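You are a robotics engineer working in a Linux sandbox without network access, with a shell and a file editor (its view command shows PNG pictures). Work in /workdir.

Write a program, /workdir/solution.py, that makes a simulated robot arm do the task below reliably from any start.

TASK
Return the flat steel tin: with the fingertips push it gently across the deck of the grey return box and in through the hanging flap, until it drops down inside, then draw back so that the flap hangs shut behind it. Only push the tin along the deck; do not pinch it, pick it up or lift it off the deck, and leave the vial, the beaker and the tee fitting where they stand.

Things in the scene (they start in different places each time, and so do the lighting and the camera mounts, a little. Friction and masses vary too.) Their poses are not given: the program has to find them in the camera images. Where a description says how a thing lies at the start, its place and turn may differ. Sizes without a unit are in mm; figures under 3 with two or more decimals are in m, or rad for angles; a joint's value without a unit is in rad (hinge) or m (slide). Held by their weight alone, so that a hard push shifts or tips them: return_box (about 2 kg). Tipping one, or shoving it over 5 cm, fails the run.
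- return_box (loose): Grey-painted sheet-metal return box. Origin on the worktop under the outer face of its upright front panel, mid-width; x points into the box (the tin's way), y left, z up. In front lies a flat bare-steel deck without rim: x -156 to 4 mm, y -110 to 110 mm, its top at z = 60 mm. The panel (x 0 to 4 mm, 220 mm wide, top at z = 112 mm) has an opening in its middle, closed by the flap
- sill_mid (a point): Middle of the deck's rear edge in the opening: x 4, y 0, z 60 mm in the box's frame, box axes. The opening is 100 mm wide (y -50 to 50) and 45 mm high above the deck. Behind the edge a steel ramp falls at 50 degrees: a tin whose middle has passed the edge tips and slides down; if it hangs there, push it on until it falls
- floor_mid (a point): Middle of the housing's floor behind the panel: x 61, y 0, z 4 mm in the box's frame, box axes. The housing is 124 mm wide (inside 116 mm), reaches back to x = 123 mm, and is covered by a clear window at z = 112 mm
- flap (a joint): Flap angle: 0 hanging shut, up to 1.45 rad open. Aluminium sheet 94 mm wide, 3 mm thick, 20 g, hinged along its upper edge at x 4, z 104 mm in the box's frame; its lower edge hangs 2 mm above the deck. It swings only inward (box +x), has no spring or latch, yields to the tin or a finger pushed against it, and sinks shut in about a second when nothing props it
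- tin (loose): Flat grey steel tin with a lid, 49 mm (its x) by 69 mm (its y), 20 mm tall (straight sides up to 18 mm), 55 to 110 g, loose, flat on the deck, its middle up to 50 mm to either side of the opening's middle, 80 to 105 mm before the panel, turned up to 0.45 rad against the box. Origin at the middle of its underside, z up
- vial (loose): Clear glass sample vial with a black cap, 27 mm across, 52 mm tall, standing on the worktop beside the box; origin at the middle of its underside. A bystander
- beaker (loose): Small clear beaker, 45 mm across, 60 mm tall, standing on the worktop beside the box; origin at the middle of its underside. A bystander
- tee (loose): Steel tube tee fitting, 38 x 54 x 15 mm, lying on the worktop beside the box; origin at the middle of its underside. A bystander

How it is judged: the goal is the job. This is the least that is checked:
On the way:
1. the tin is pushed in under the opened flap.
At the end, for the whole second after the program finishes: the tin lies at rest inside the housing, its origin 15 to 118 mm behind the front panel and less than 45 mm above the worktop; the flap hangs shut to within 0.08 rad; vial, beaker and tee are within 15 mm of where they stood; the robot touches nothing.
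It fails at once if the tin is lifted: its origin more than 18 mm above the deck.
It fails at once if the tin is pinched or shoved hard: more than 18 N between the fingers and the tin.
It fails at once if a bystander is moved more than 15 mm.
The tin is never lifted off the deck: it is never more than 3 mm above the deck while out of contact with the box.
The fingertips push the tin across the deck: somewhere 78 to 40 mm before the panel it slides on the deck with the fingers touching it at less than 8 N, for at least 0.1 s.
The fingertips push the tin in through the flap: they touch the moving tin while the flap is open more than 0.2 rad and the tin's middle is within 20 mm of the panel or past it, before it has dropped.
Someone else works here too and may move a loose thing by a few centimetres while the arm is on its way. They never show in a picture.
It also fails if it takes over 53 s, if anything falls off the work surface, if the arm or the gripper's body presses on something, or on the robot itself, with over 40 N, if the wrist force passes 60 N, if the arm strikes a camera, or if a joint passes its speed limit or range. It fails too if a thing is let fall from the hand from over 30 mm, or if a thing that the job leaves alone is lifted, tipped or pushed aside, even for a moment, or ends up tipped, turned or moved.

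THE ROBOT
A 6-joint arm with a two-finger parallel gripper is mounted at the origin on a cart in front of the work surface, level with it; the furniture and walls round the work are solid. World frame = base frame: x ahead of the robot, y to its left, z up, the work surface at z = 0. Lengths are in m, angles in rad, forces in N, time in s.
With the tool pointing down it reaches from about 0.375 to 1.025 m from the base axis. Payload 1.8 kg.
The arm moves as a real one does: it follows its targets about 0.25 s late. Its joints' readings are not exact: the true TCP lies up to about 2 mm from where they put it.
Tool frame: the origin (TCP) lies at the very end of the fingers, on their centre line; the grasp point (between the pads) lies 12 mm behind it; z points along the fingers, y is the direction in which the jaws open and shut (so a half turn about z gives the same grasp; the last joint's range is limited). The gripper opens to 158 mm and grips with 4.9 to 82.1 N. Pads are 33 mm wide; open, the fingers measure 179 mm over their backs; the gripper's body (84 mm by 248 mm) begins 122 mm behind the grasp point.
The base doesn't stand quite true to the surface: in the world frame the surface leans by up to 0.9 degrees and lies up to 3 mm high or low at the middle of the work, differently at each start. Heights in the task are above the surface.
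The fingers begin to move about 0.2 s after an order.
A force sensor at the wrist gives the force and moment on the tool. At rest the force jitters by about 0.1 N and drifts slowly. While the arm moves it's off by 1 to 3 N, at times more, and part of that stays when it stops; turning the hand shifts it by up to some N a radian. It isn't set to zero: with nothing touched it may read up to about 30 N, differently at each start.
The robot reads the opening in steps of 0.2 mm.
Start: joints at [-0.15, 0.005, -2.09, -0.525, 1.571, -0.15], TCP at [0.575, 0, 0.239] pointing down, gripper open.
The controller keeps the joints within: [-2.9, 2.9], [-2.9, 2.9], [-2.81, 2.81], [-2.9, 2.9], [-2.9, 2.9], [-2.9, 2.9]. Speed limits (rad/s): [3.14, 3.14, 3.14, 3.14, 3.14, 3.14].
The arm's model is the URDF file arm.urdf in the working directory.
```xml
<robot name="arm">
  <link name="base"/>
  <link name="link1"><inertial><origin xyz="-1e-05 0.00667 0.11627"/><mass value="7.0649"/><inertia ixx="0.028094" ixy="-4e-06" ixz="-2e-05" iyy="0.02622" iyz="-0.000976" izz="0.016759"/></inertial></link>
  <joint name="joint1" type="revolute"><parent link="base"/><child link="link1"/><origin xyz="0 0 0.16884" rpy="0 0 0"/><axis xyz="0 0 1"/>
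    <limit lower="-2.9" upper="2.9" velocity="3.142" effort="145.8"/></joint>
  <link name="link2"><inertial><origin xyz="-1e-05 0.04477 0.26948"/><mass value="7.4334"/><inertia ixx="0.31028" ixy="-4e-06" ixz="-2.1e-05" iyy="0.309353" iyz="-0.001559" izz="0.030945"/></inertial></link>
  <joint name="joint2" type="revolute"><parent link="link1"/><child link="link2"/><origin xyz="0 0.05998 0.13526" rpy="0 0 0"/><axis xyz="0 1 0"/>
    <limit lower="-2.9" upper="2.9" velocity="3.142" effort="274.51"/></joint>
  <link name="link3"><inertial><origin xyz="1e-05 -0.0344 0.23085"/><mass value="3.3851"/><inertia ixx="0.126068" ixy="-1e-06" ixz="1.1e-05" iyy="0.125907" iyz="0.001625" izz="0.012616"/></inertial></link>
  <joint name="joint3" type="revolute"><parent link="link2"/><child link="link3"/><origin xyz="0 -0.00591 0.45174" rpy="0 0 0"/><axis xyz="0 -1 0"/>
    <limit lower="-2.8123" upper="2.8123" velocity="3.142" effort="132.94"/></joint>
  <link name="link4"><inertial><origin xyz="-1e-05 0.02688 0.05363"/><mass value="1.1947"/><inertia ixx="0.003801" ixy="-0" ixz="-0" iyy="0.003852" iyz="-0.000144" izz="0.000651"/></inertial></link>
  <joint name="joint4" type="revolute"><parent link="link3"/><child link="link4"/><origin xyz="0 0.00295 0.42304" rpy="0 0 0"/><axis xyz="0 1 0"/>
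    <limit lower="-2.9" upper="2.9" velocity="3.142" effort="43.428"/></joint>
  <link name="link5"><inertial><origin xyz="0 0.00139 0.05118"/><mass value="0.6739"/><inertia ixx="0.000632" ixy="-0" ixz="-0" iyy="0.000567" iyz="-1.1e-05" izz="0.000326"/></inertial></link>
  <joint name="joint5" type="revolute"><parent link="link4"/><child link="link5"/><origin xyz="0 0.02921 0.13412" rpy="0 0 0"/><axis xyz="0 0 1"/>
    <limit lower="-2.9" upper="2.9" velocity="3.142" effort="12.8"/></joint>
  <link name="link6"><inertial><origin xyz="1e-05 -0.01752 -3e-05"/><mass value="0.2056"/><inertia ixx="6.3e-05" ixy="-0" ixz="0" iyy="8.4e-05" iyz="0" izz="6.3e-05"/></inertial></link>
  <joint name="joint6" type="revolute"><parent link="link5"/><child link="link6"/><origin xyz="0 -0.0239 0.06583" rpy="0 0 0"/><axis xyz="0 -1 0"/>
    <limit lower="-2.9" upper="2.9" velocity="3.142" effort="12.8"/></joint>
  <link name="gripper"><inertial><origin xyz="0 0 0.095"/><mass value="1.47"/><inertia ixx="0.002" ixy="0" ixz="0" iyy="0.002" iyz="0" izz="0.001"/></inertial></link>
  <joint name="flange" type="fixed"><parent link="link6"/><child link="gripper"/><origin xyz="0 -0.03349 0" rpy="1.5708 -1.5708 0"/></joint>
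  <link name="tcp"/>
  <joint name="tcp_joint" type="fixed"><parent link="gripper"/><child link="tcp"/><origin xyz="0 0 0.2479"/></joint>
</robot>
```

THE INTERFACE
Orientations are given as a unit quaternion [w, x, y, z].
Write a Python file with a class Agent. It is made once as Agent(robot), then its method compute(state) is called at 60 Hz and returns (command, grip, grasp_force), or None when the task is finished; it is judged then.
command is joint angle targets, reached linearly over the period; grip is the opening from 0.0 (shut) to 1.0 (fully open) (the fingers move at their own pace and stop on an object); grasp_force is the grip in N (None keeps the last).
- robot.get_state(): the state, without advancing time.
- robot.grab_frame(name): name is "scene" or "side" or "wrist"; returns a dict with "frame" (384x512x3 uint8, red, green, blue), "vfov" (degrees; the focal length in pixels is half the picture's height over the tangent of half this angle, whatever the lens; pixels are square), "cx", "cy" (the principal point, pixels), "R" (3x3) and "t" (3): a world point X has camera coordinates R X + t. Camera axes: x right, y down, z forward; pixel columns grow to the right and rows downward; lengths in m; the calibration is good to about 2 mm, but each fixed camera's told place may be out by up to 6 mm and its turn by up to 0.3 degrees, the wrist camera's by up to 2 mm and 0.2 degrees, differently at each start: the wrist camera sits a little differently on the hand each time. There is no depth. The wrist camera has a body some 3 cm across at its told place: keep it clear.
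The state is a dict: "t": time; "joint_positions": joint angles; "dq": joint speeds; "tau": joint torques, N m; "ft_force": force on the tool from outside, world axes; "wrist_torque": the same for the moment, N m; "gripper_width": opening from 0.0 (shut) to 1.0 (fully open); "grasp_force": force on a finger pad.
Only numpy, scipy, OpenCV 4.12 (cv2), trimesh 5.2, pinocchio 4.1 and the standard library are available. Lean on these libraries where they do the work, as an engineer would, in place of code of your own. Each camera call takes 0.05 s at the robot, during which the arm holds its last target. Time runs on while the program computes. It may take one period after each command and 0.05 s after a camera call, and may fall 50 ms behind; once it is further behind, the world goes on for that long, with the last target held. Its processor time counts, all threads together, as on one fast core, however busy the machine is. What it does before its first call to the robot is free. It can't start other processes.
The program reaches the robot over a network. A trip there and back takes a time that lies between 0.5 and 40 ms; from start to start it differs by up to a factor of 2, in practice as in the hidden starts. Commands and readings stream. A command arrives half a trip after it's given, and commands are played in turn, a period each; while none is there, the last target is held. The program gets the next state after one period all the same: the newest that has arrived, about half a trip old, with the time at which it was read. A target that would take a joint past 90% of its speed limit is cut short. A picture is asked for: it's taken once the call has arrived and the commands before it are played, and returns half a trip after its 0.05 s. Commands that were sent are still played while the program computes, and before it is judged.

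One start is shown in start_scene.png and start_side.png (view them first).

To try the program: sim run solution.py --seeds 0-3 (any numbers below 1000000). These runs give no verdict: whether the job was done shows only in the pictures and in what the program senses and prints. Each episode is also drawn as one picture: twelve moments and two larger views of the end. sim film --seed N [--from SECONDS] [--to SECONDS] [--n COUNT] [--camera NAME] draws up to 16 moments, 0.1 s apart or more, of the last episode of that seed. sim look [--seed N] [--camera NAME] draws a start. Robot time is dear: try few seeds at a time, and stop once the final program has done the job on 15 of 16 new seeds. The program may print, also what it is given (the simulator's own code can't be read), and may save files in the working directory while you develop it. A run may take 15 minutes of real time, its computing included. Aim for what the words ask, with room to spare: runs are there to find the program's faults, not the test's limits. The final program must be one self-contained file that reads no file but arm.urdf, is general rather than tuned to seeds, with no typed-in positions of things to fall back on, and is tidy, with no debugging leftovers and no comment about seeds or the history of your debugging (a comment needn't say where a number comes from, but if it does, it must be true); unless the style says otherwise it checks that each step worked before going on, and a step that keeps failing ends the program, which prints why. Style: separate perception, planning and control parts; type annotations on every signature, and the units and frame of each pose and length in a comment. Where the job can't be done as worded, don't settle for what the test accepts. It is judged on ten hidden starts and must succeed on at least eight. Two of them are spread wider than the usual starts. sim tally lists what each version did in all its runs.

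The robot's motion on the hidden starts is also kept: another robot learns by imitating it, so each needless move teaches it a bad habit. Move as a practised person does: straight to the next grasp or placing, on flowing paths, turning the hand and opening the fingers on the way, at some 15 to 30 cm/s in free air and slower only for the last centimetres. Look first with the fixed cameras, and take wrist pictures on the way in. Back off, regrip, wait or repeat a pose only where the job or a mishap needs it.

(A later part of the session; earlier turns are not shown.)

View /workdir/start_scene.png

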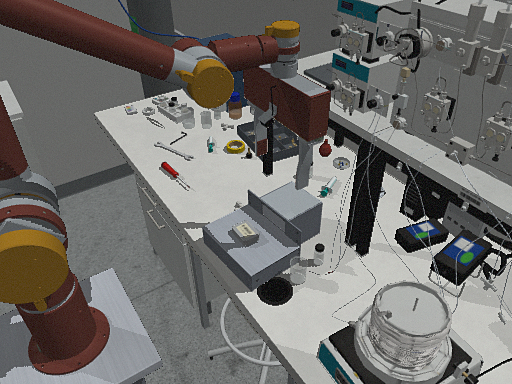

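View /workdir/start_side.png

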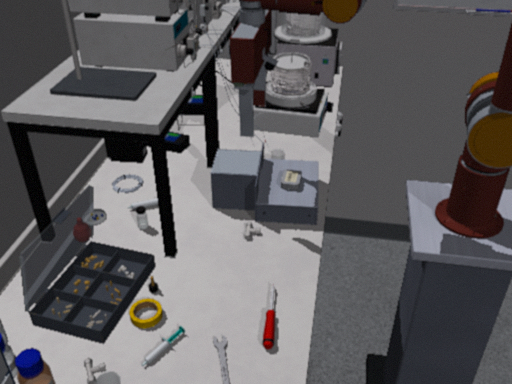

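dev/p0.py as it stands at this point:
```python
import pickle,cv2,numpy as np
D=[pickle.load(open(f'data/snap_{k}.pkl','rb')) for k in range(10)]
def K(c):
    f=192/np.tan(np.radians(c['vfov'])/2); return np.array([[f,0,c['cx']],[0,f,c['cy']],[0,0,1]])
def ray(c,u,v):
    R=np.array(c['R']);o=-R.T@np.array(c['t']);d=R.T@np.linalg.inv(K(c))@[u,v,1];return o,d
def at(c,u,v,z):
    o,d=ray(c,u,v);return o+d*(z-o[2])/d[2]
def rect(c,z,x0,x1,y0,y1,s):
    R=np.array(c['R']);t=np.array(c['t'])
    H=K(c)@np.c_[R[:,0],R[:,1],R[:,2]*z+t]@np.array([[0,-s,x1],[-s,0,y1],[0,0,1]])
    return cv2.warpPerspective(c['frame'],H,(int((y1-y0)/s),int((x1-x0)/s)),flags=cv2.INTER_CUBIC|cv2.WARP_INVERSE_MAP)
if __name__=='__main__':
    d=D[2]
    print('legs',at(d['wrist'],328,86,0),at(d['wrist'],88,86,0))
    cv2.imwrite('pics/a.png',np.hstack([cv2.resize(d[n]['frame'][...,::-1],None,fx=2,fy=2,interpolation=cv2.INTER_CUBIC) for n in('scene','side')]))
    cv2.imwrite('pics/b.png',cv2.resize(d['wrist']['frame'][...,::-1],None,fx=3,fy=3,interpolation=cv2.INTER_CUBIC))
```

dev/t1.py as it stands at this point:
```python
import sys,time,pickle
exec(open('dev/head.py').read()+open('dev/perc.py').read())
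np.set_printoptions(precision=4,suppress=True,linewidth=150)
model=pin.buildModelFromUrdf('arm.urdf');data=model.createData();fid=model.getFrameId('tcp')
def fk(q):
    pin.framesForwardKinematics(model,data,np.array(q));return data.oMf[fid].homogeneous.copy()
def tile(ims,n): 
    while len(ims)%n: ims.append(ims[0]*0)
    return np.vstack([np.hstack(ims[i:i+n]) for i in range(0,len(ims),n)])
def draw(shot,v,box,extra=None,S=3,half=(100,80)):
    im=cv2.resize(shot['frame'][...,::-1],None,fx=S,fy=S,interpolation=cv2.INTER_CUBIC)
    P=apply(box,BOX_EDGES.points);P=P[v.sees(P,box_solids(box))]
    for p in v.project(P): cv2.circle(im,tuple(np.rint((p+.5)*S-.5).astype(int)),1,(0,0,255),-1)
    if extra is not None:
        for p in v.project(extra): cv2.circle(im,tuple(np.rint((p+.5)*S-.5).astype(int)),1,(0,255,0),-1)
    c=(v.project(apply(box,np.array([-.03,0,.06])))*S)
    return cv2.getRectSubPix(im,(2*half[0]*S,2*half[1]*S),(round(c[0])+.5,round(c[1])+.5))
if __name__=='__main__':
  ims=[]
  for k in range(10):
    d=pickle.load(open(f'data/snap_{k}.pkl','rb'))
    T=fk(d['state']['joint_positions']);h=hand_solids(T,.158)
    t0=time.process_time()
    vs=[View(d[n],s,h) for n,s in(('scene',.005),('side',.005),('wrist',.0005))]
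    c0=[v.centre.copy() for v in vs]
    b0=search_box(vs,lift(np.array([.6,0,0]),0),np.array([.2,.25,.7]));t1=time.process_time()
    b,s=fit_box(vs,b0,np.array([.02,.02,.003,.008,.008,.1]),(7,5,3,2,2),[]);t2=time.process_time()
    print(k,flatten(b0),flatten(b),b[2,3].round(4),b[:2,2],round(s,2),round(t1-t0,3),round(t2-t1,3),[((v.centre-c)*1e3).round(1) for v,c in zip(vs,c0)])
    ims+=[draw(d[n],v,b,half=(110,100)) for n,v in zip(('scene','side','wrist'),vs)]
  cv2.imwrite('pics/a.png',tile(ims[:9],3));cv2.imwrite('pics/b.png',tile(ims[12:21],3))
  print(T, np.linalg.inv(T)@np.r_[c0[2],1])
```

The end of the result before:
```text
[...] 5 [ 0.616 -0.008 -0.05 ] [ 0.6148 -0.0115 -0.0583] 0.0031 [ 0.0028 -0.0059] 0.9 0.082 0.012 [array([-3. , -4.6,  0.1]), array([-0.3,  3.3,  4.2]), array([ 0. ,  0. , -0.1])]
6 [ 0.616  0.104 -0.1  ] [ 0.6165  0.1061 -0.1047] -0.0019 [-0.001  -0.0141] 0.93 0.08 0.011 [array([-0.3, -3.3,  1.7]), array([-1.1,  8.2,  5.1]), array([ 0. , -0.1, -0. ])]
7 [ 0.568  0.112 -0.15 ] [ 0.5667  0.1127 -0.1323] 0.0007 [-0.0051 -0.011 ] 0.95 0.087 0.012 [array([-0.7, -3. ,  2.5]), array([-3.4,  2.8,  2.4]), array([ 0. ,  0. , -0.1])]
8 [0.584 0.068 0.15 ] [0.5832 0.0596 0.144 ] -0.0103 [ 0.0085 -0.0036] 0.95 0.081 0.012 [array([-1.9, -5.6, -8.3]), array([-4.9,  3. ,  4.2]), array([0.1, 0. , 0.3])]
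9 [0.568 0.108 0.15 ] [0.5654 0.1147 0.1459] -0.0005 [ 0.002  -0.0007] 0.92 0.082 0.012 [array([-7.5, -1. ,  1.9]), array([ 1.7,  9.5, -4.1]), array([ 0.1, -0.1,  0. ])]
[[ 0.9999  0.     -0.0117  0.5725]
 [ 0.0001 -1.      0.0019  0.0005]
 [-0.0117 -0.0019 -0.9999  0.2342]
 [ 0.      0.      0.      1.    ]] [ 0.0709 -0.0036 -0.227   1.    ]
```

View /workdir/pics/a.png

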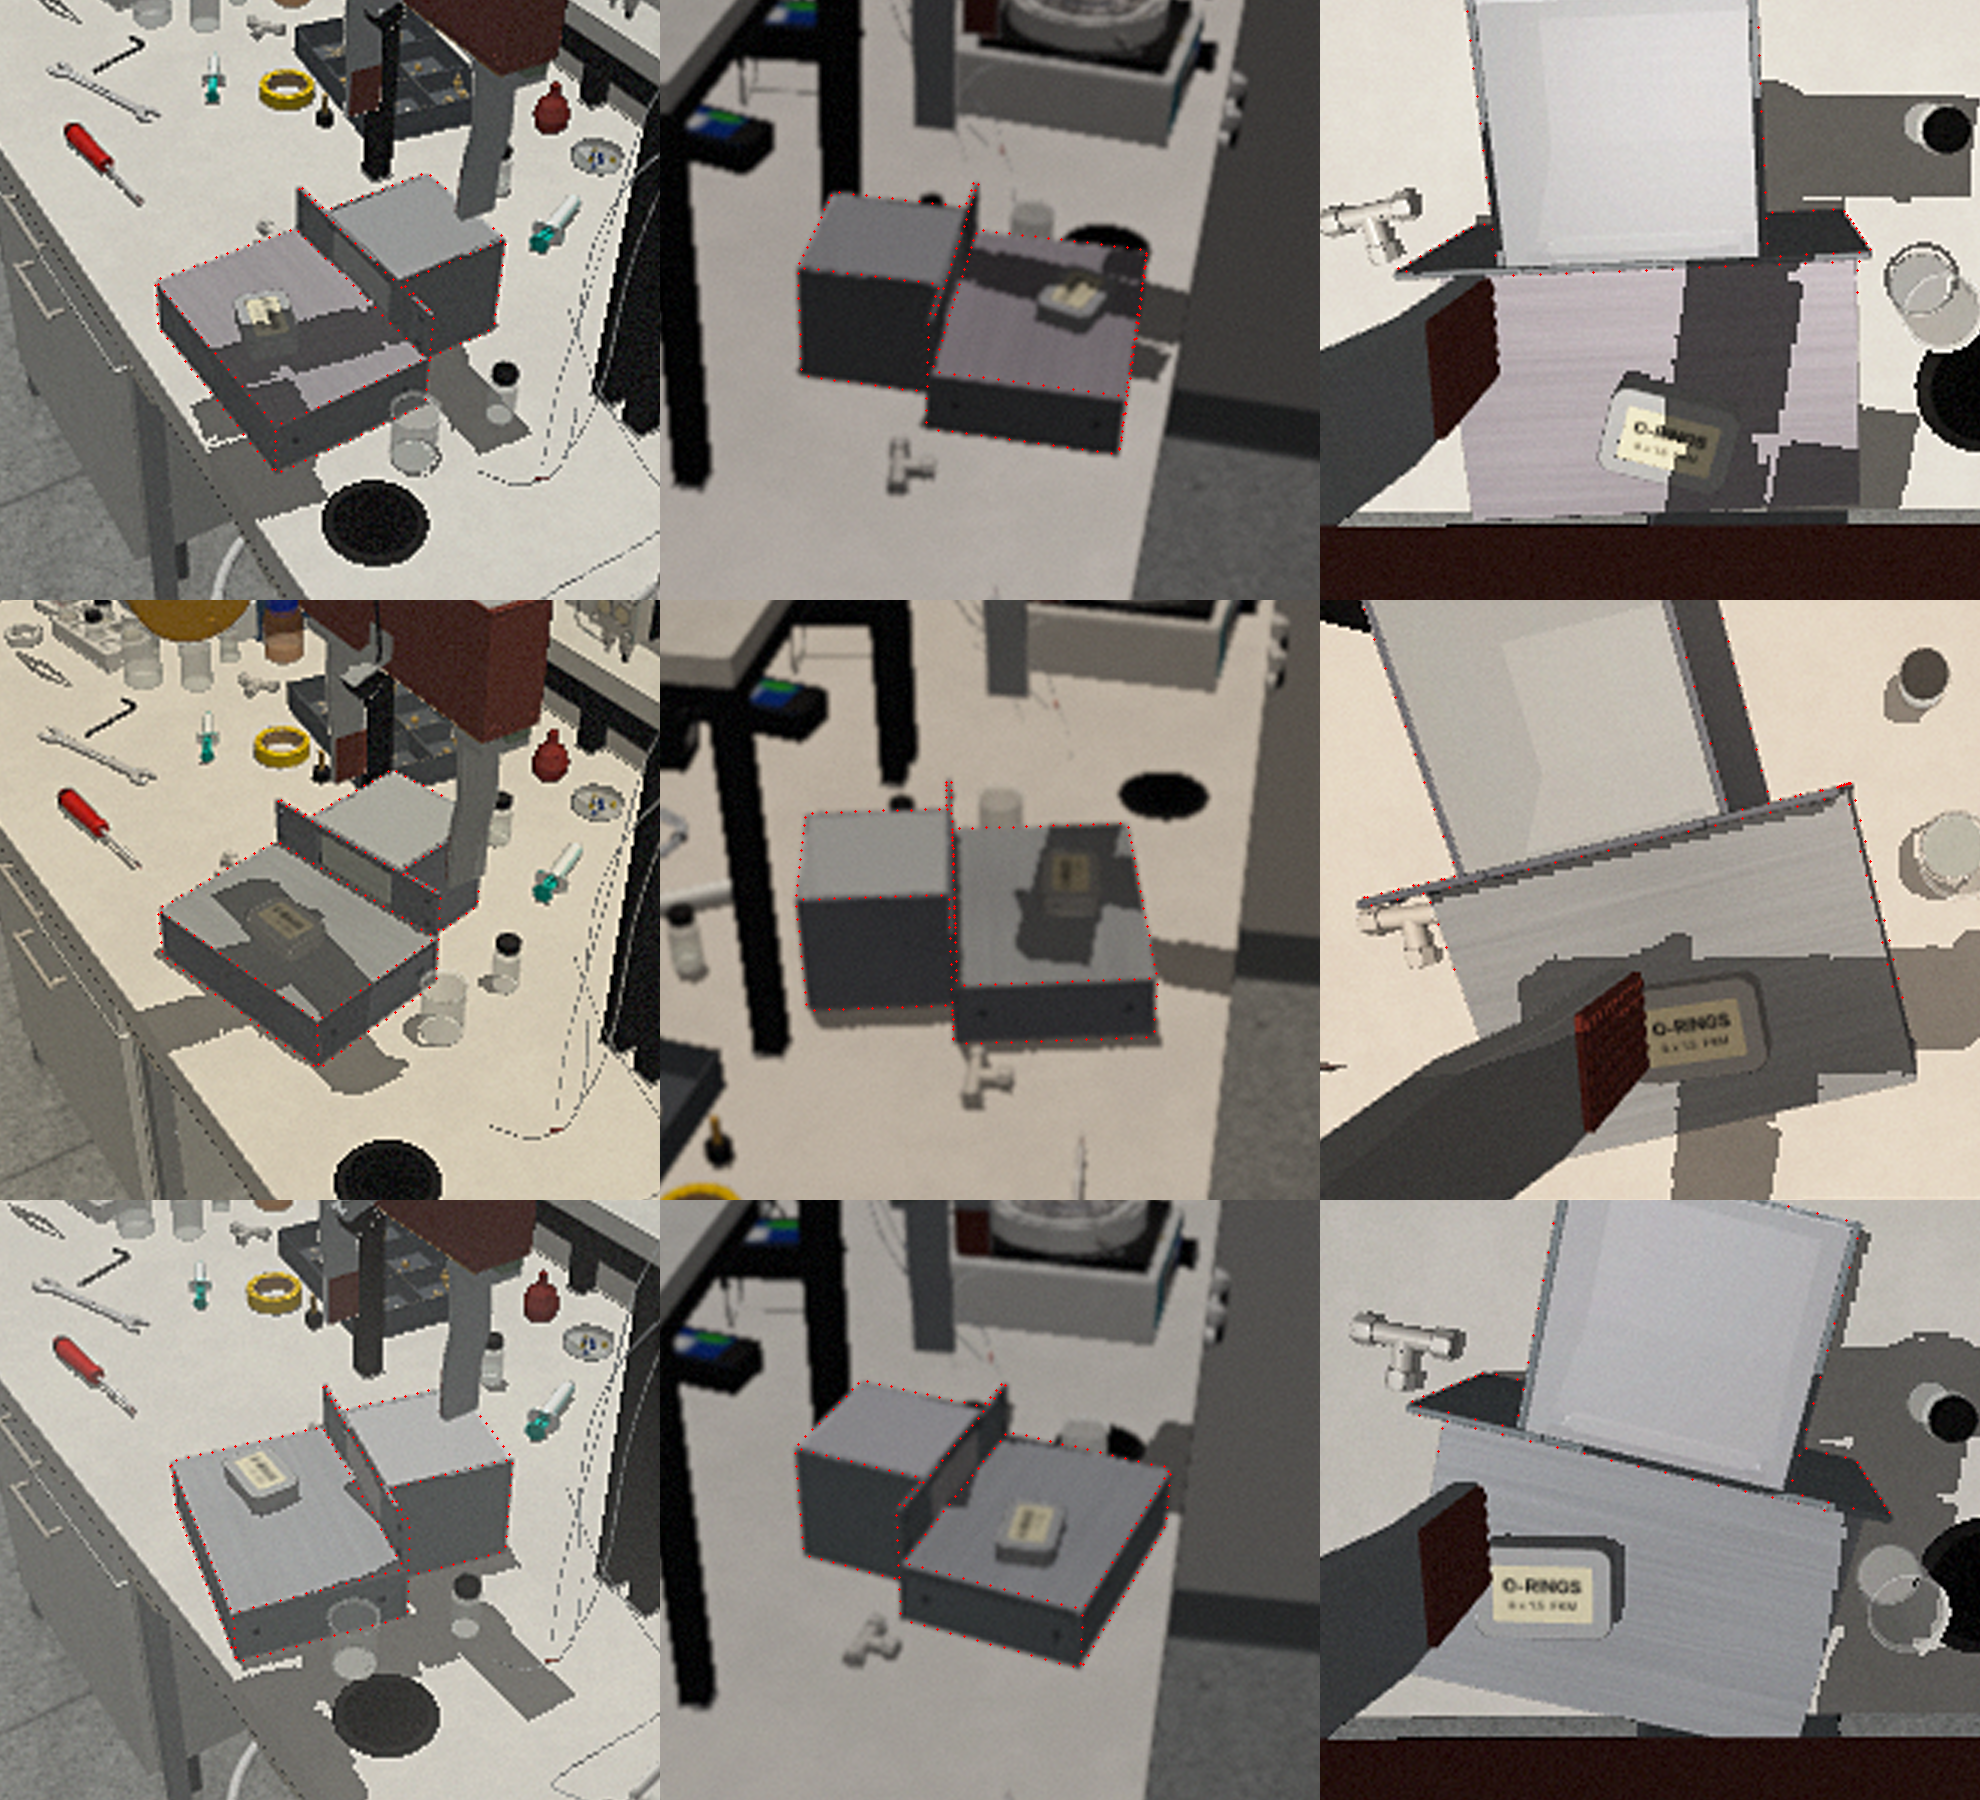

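```bash
cd /workdir; cat > dev/t2.py <<'E'
exec(open('dev/t1.py').read().split("if __name__")[0])
for k in range(10):
    d=pickle.load(open(f'data/snap_{k}.pkl','rb'))
    T=fk(d['state']['joint_positions']);T2=fk(d['after']['joint_positions'])
    v=View(d['wrist'],0,[])
    print(k,d['state']['joint_positions'],T[:3,3],T2[:3,3],(np.linalg.inv(T2)@np.r_[v.centre,1])[:3],v.rotation[2]@T2[:3,:3])
from p0 import ray
d=pickle.load(open('data/snap_2.pkl','rb'))
o,r=ray(d['side'],159,131.5)
for x in (.68,.69,.70,.71): print('shelf corner',o+r*(x-o[0])/r[0])
o,r=ray(d['side'],172,265);print(o-r*o[2]/r[2])
o,r=ray(d['side'],(1478-1024)/2,95/2)
for z in (.28,.3,.32,.34): print('shelf edge',o+r*(z-o[2])/r[2])
o,r=ray(d['side'],159,131.5)
for z in (.28,.3,.32,.34): print('corner',o+r*(z-o[2])/r[2])
for uv in((330,97),(512,175)):
  o,r=ray(d['scene'],*uv)
  for z in (.28,.3,.32,.34): print('scene',o+r*(z-o[2])/r[2])
d=pickle.load(open('data/snap_8.pkl','rb'))
T=fk(d['state']['joint_positions']);h=hand_solids(T,.158)
vs=[View(d[n],s,h) for n,s in(('scene',.005),('side',.005),('wrist',.0005))]
b0=search_box(vs,lift(np.array([.6,0,0]),0),np.array([.2,.25,.7]))
b,s=fit_box(vs,b0,np.array([.02,.02,.003,.008,.008,.1]),(7,5,3,2,2),[])
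cv2.imwrite('pics/a.png',draw(d['wrist'],vs[2],b,S=5,half=(120,130)))
E
PYTHONPATH=dev python dev/t2.py
```

View /workdir/pics/a.png

```text
Traceback (most recent call last):
  File "/workdir/dev/t2.py", line 1, in <module>
    exec(open('dev/t1.py').read().split("if __name__")[0])
    ~~~~^^^^^^^^^^^^^^^^^^^^^^^^^^^^^^^^^^^^^^^^^^^^^^^^^^
  File "<string>", line 2, in <module>
  File "<string>", line 15, in <module>
ModuleNotFoundError: No module named 'cv2'
```

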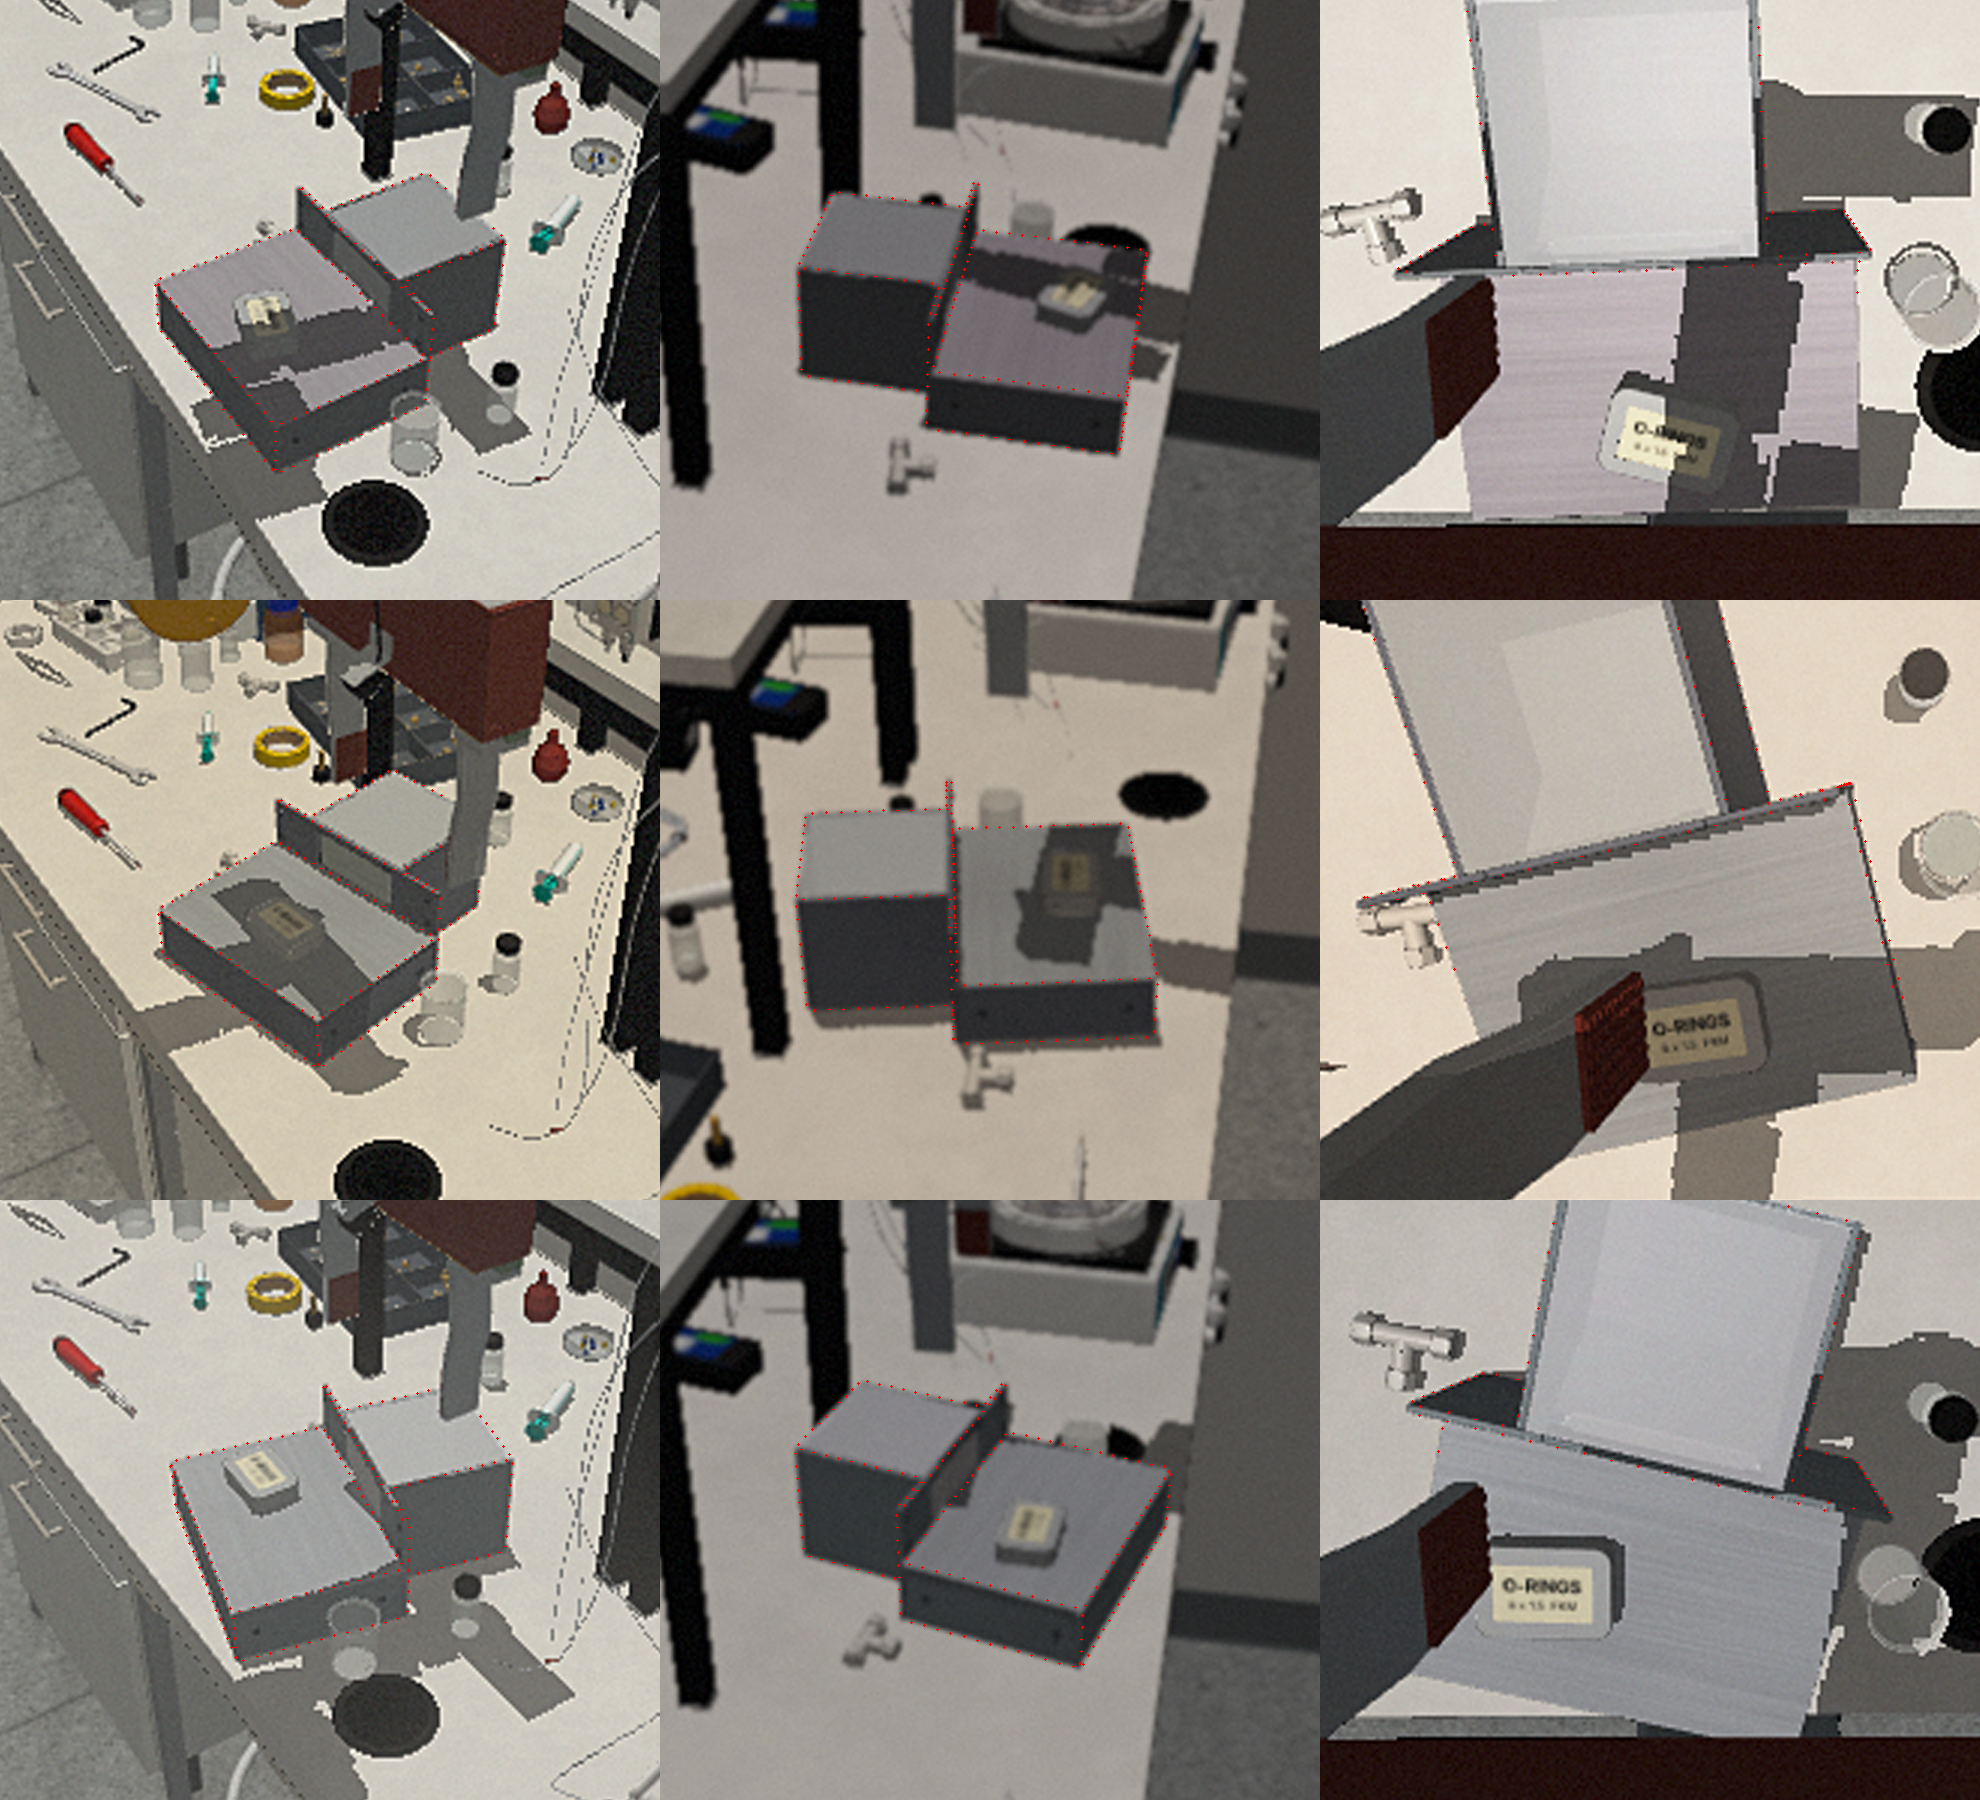

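```bash
cd /workdir; python dev/t2.py
```

View /workdir/pics/a.png

```text
0 [-0.1505  0.0055 -2.0905 -0.5184  1.5709 -0.1505] [0.5729 0.0004 0.2371] [0.573  0.0003 0.2371] [ 0.0708 -0.0037 -0.2269] [-0.206  -0.0003  0.9785]
1 [-0.1504  0.0056 -2.0998 -0.5187  1.5709 -0.1505] [0.5682 0.0011 0.2319] [0.5682 0.001  0.2319] [ 0.0708 -0.0038 -0.2268] [-0.2061 -0.0004  0.9785]
2 [-0.1503  0.0101 -2.0994 -0.5191  1.571  -0.1505] [0.5682 0.0012 0.2296] [0.5682 0.0011 0.2297] [ 0.0707 -0.0037 -0.2263] [-0.2072 -0.0005  0.9783]
3 [-0.1503  0.0105 -2.0905 -0.5184  1.571  -0.1505] [0.5725 0.0006 0.2342] [0.5726 0.0005 0.2343] [ 0.0708 -0.0037 -0.2269] [-0.2061 -0.0002  0.9785]
4 [-0.1504  0.0101 -2.0995 -0.5191  1.5709 -0.1505] [0.5682 0.0011 0.2296] [0.5682 0.001  0.2297] [ 0.0707 -0.0037 -0.2263] [-0.2072 -0.0004  0.9783]
5 [-0.1504  0.0056 -2.0998 -0.5187  1.5709 -0.1505] [0.5682 0.0011 0.2319] [0.5683 0.0011 0.232 ] [ 0.0708 -0.0037 -0.2268] [-0.2063 -0.0004  0.9785]
6 [-0.1503  0.0056 -2.0997 -0.5187  1.5711 -0.1505] [0.5682 0.0012 0.2319] [0.5682 0.0011 0.2319] [ 0.0708 -0.0037 -0.2268] [-0.2061 -0.0004  0.9785]
7 [-0.1503  0.0106 -2.0906 -0.5184  1.5711 -0.1505] [0.5726 0.0006 0.2342] [0.5726 0.0005 0.2343] [ 0.0708 -0.0037 -0.2269] [-0.2061 -0.0003  0.9785]
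8 [-0.1504  0.0105 -2.0905 -0.5184  1.5709 -0.1505] [0.5726 0.0004 0.2343] [0.5726 0.0004 0.2343] [ 0.0708 -0.0037 -0.2269] [-0.2061 -0.0002  0.9785]
9 [-0.1504  0.0105 -2.0906 -0.5184  1.5709 -0.1505] [0.5725 0.0005 0.2342] [0.5726 0.0004 0.2343] [ 0.0708 -0.0037 -0.2269] [-0.2061 -0.0003  0.9785]
shelf corner [0.68   0.3535 0.386 ]
shelf corner [0.69   0.3297 0.3728]
shelf corner [0.7    0.306  0.3596]
shelf corner [0.71   0.2822 0.3464]
[ 0.7176  0.2889 -0.    ]
shelf edge [ 0.7397 -0.4026  0.28  ]
shelf edge [ 0.7253 -0.3464  0.3   ]
shelf edge [ 0.7109 -0.2901  0.32  ]
shelf edge [ 0.6965 -0.2339  0.34  ]
corner [0.7603 0.1627 0.28  ]
corner [0.7452 0.1987 0.3   ]
corner [0.73   0.2347 0.32  ]
corner [0.7149 0.2707 0.34  ]
scene [0.8378 0.142  0.28  ]
scene [0.8095 0.1107 0.3   ]
scene [0.7813 0.0793 0.32  ]
scene [0.753  0.0479 0.34  ]
scene [ 0.9036 -0.383   0.28  ]
scene [ 0.873  -0.3957  0.3   ]
scene [ 0.8424 -0.4084  0.32  ]
scene [ 0.8118 -0.4211  0.34  ]
```

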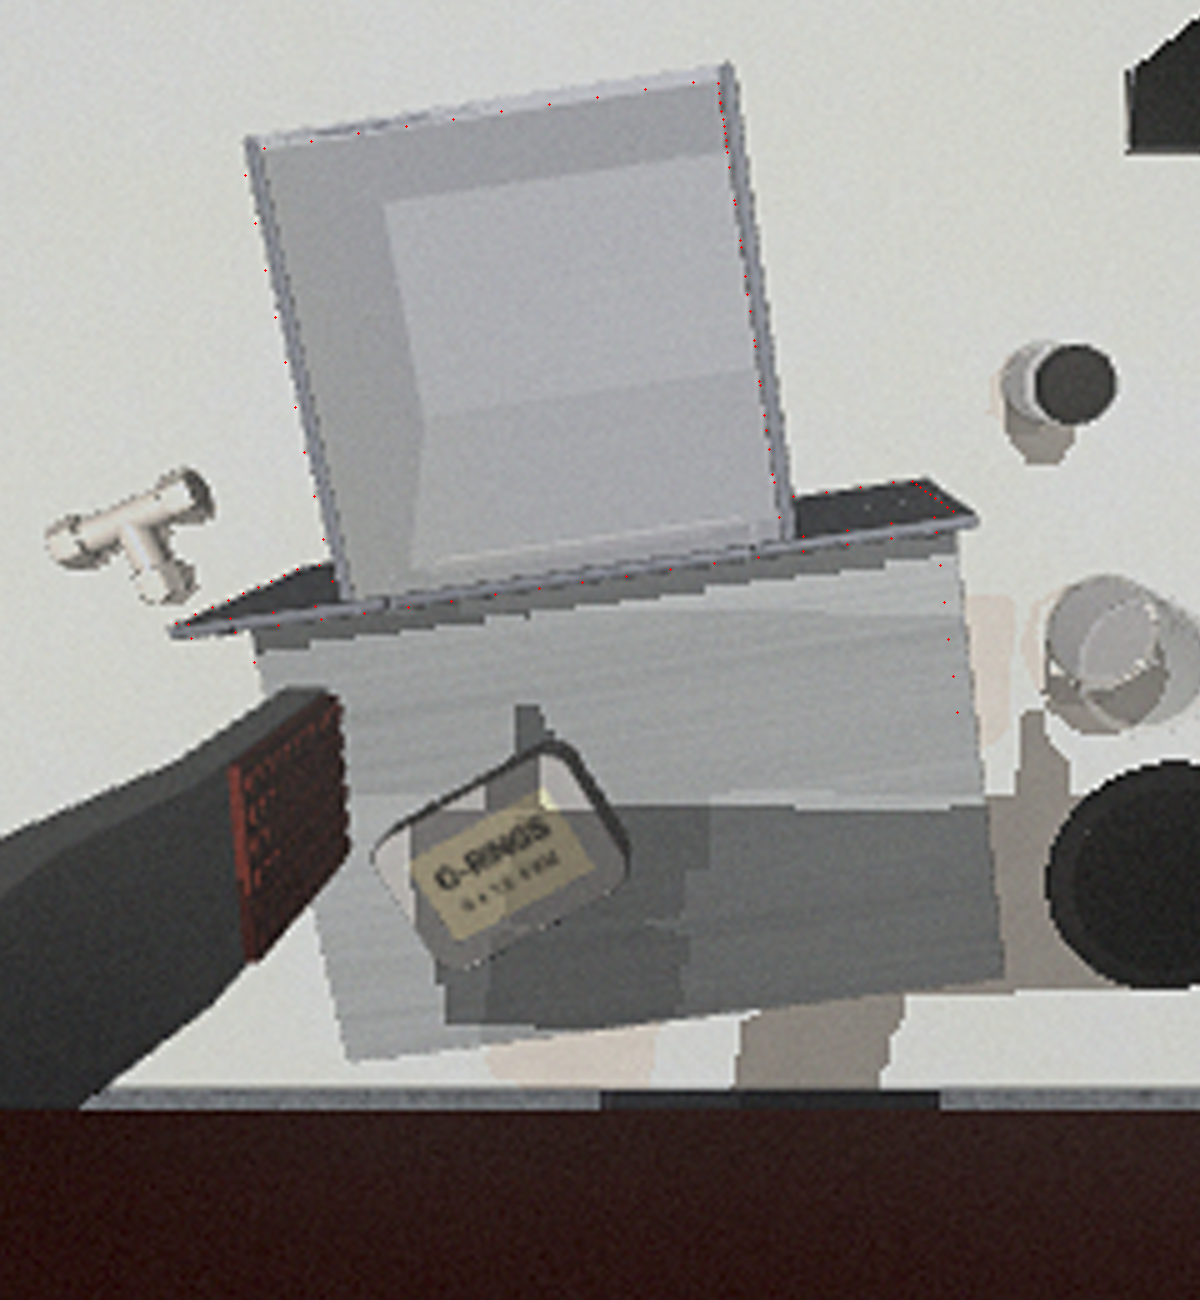

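```bash
cd /workdir; cat > dev/t3.py <<'E'
exec(open('dev/t1.py').read().split("if __name__")[0])
d=pickle.load(open('data/snap_2.pkl','rb'))
T=fk(d['state']['joint_positions']);v=View(d['wrist'],0,[])
def bp(u,w,x):
    o=(v.centre-T[:3,3])@T[:3,:3];r=(v.rotation.T@np.linalg.inv(v.lens)@[(u+.5)/3-.5,(w+.5)/3-.5,1])@T[:3,:3]
    return (o+r*(x-o[0])/r[0])*1e3
for n,p in dict(tipin=(492,602),tipout=(470,601),padtop=(433,652),knee=(293,694),root=(122,818),tipin2=(1045,602),tipout2=(1068,600),padtop2=(1113,650),knee2=(1262,690),root2=(1455,815)).items(): print(n,bp(*p,.0165))
for n,p in dict(tipin=(503,700),padtop=(445,765),tipin2=(1035,695),padtop2=(1103,765)).items(): print(n,bp(*p,-.0165))
for x in(.042,.03,.02):print('body',bp(750,855,x))
ims=[]
for k in (2,3,4,9):
    d=pickle.load(open(f'data/snap_{k}.pkl','rb'))
    T=fk(d['state']['joint_positions'])
    vs=[View(d[n],s,[]) for n,s in(('scene',.005),('side',.005),('wrist',.0005))]
    b0=search_box(vs,lift(np.array([.6,0,0]),0),np.array([.2,.25,.7]))
    b,s=fit_box(vs,b0,np.array([.02,.02,.003,.008,.008,.1]),(7,5,3,2,2),[]);print(b[2,3])
    ims.append(vs[2].rectify(d['wrist']['frame'][...,::-1].copy(),b@lift(np.zeros(3),.08),np.array([-.15,-.05]),np.array([500,700]),.0002))
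cv2.imwrite('pics/a.png',tile(ims,2))
E
python dev/t3.py
```

View /workdir/pics/a.png

```text
tipin [ 16.5    -76.6139 -10.7427]
tipout [ 16.5    -83.1619  -9.6273]
padtop [ 16.5    -75.0454 -56.5906]
knee [ 16.5    -91.3834 -82.9432]
root [  16.5     -87.9221 -129.3697]
tipin2 [16.5    78.494  -9.8107]
tipout2 [16.5    85.8783 -7.4352]
padtop2 [ 16.5     77.8307 -54.3649]
knee2 [ 16.5     95.4432 -79.9764]
root2 [  16.5      91.4062 -128.0251]
tipin [-16.5    -78.8106  -0.4485]
padtop [-16.5    -79.5586 -44.4984]
tipin2 [-16.5     83.113    4.4362]
padtop2 [-16.5     83.1309 -43.9361]
body [  42.       -3.7921 -179.567 ]
body [  30.       -3.8556 -160.0238]
body [  20.       -3.9086 -143.7378]
0.0006270146814226338
-0.0036627789151857117
0.00093507923197456
-0.0002587538400842573
```

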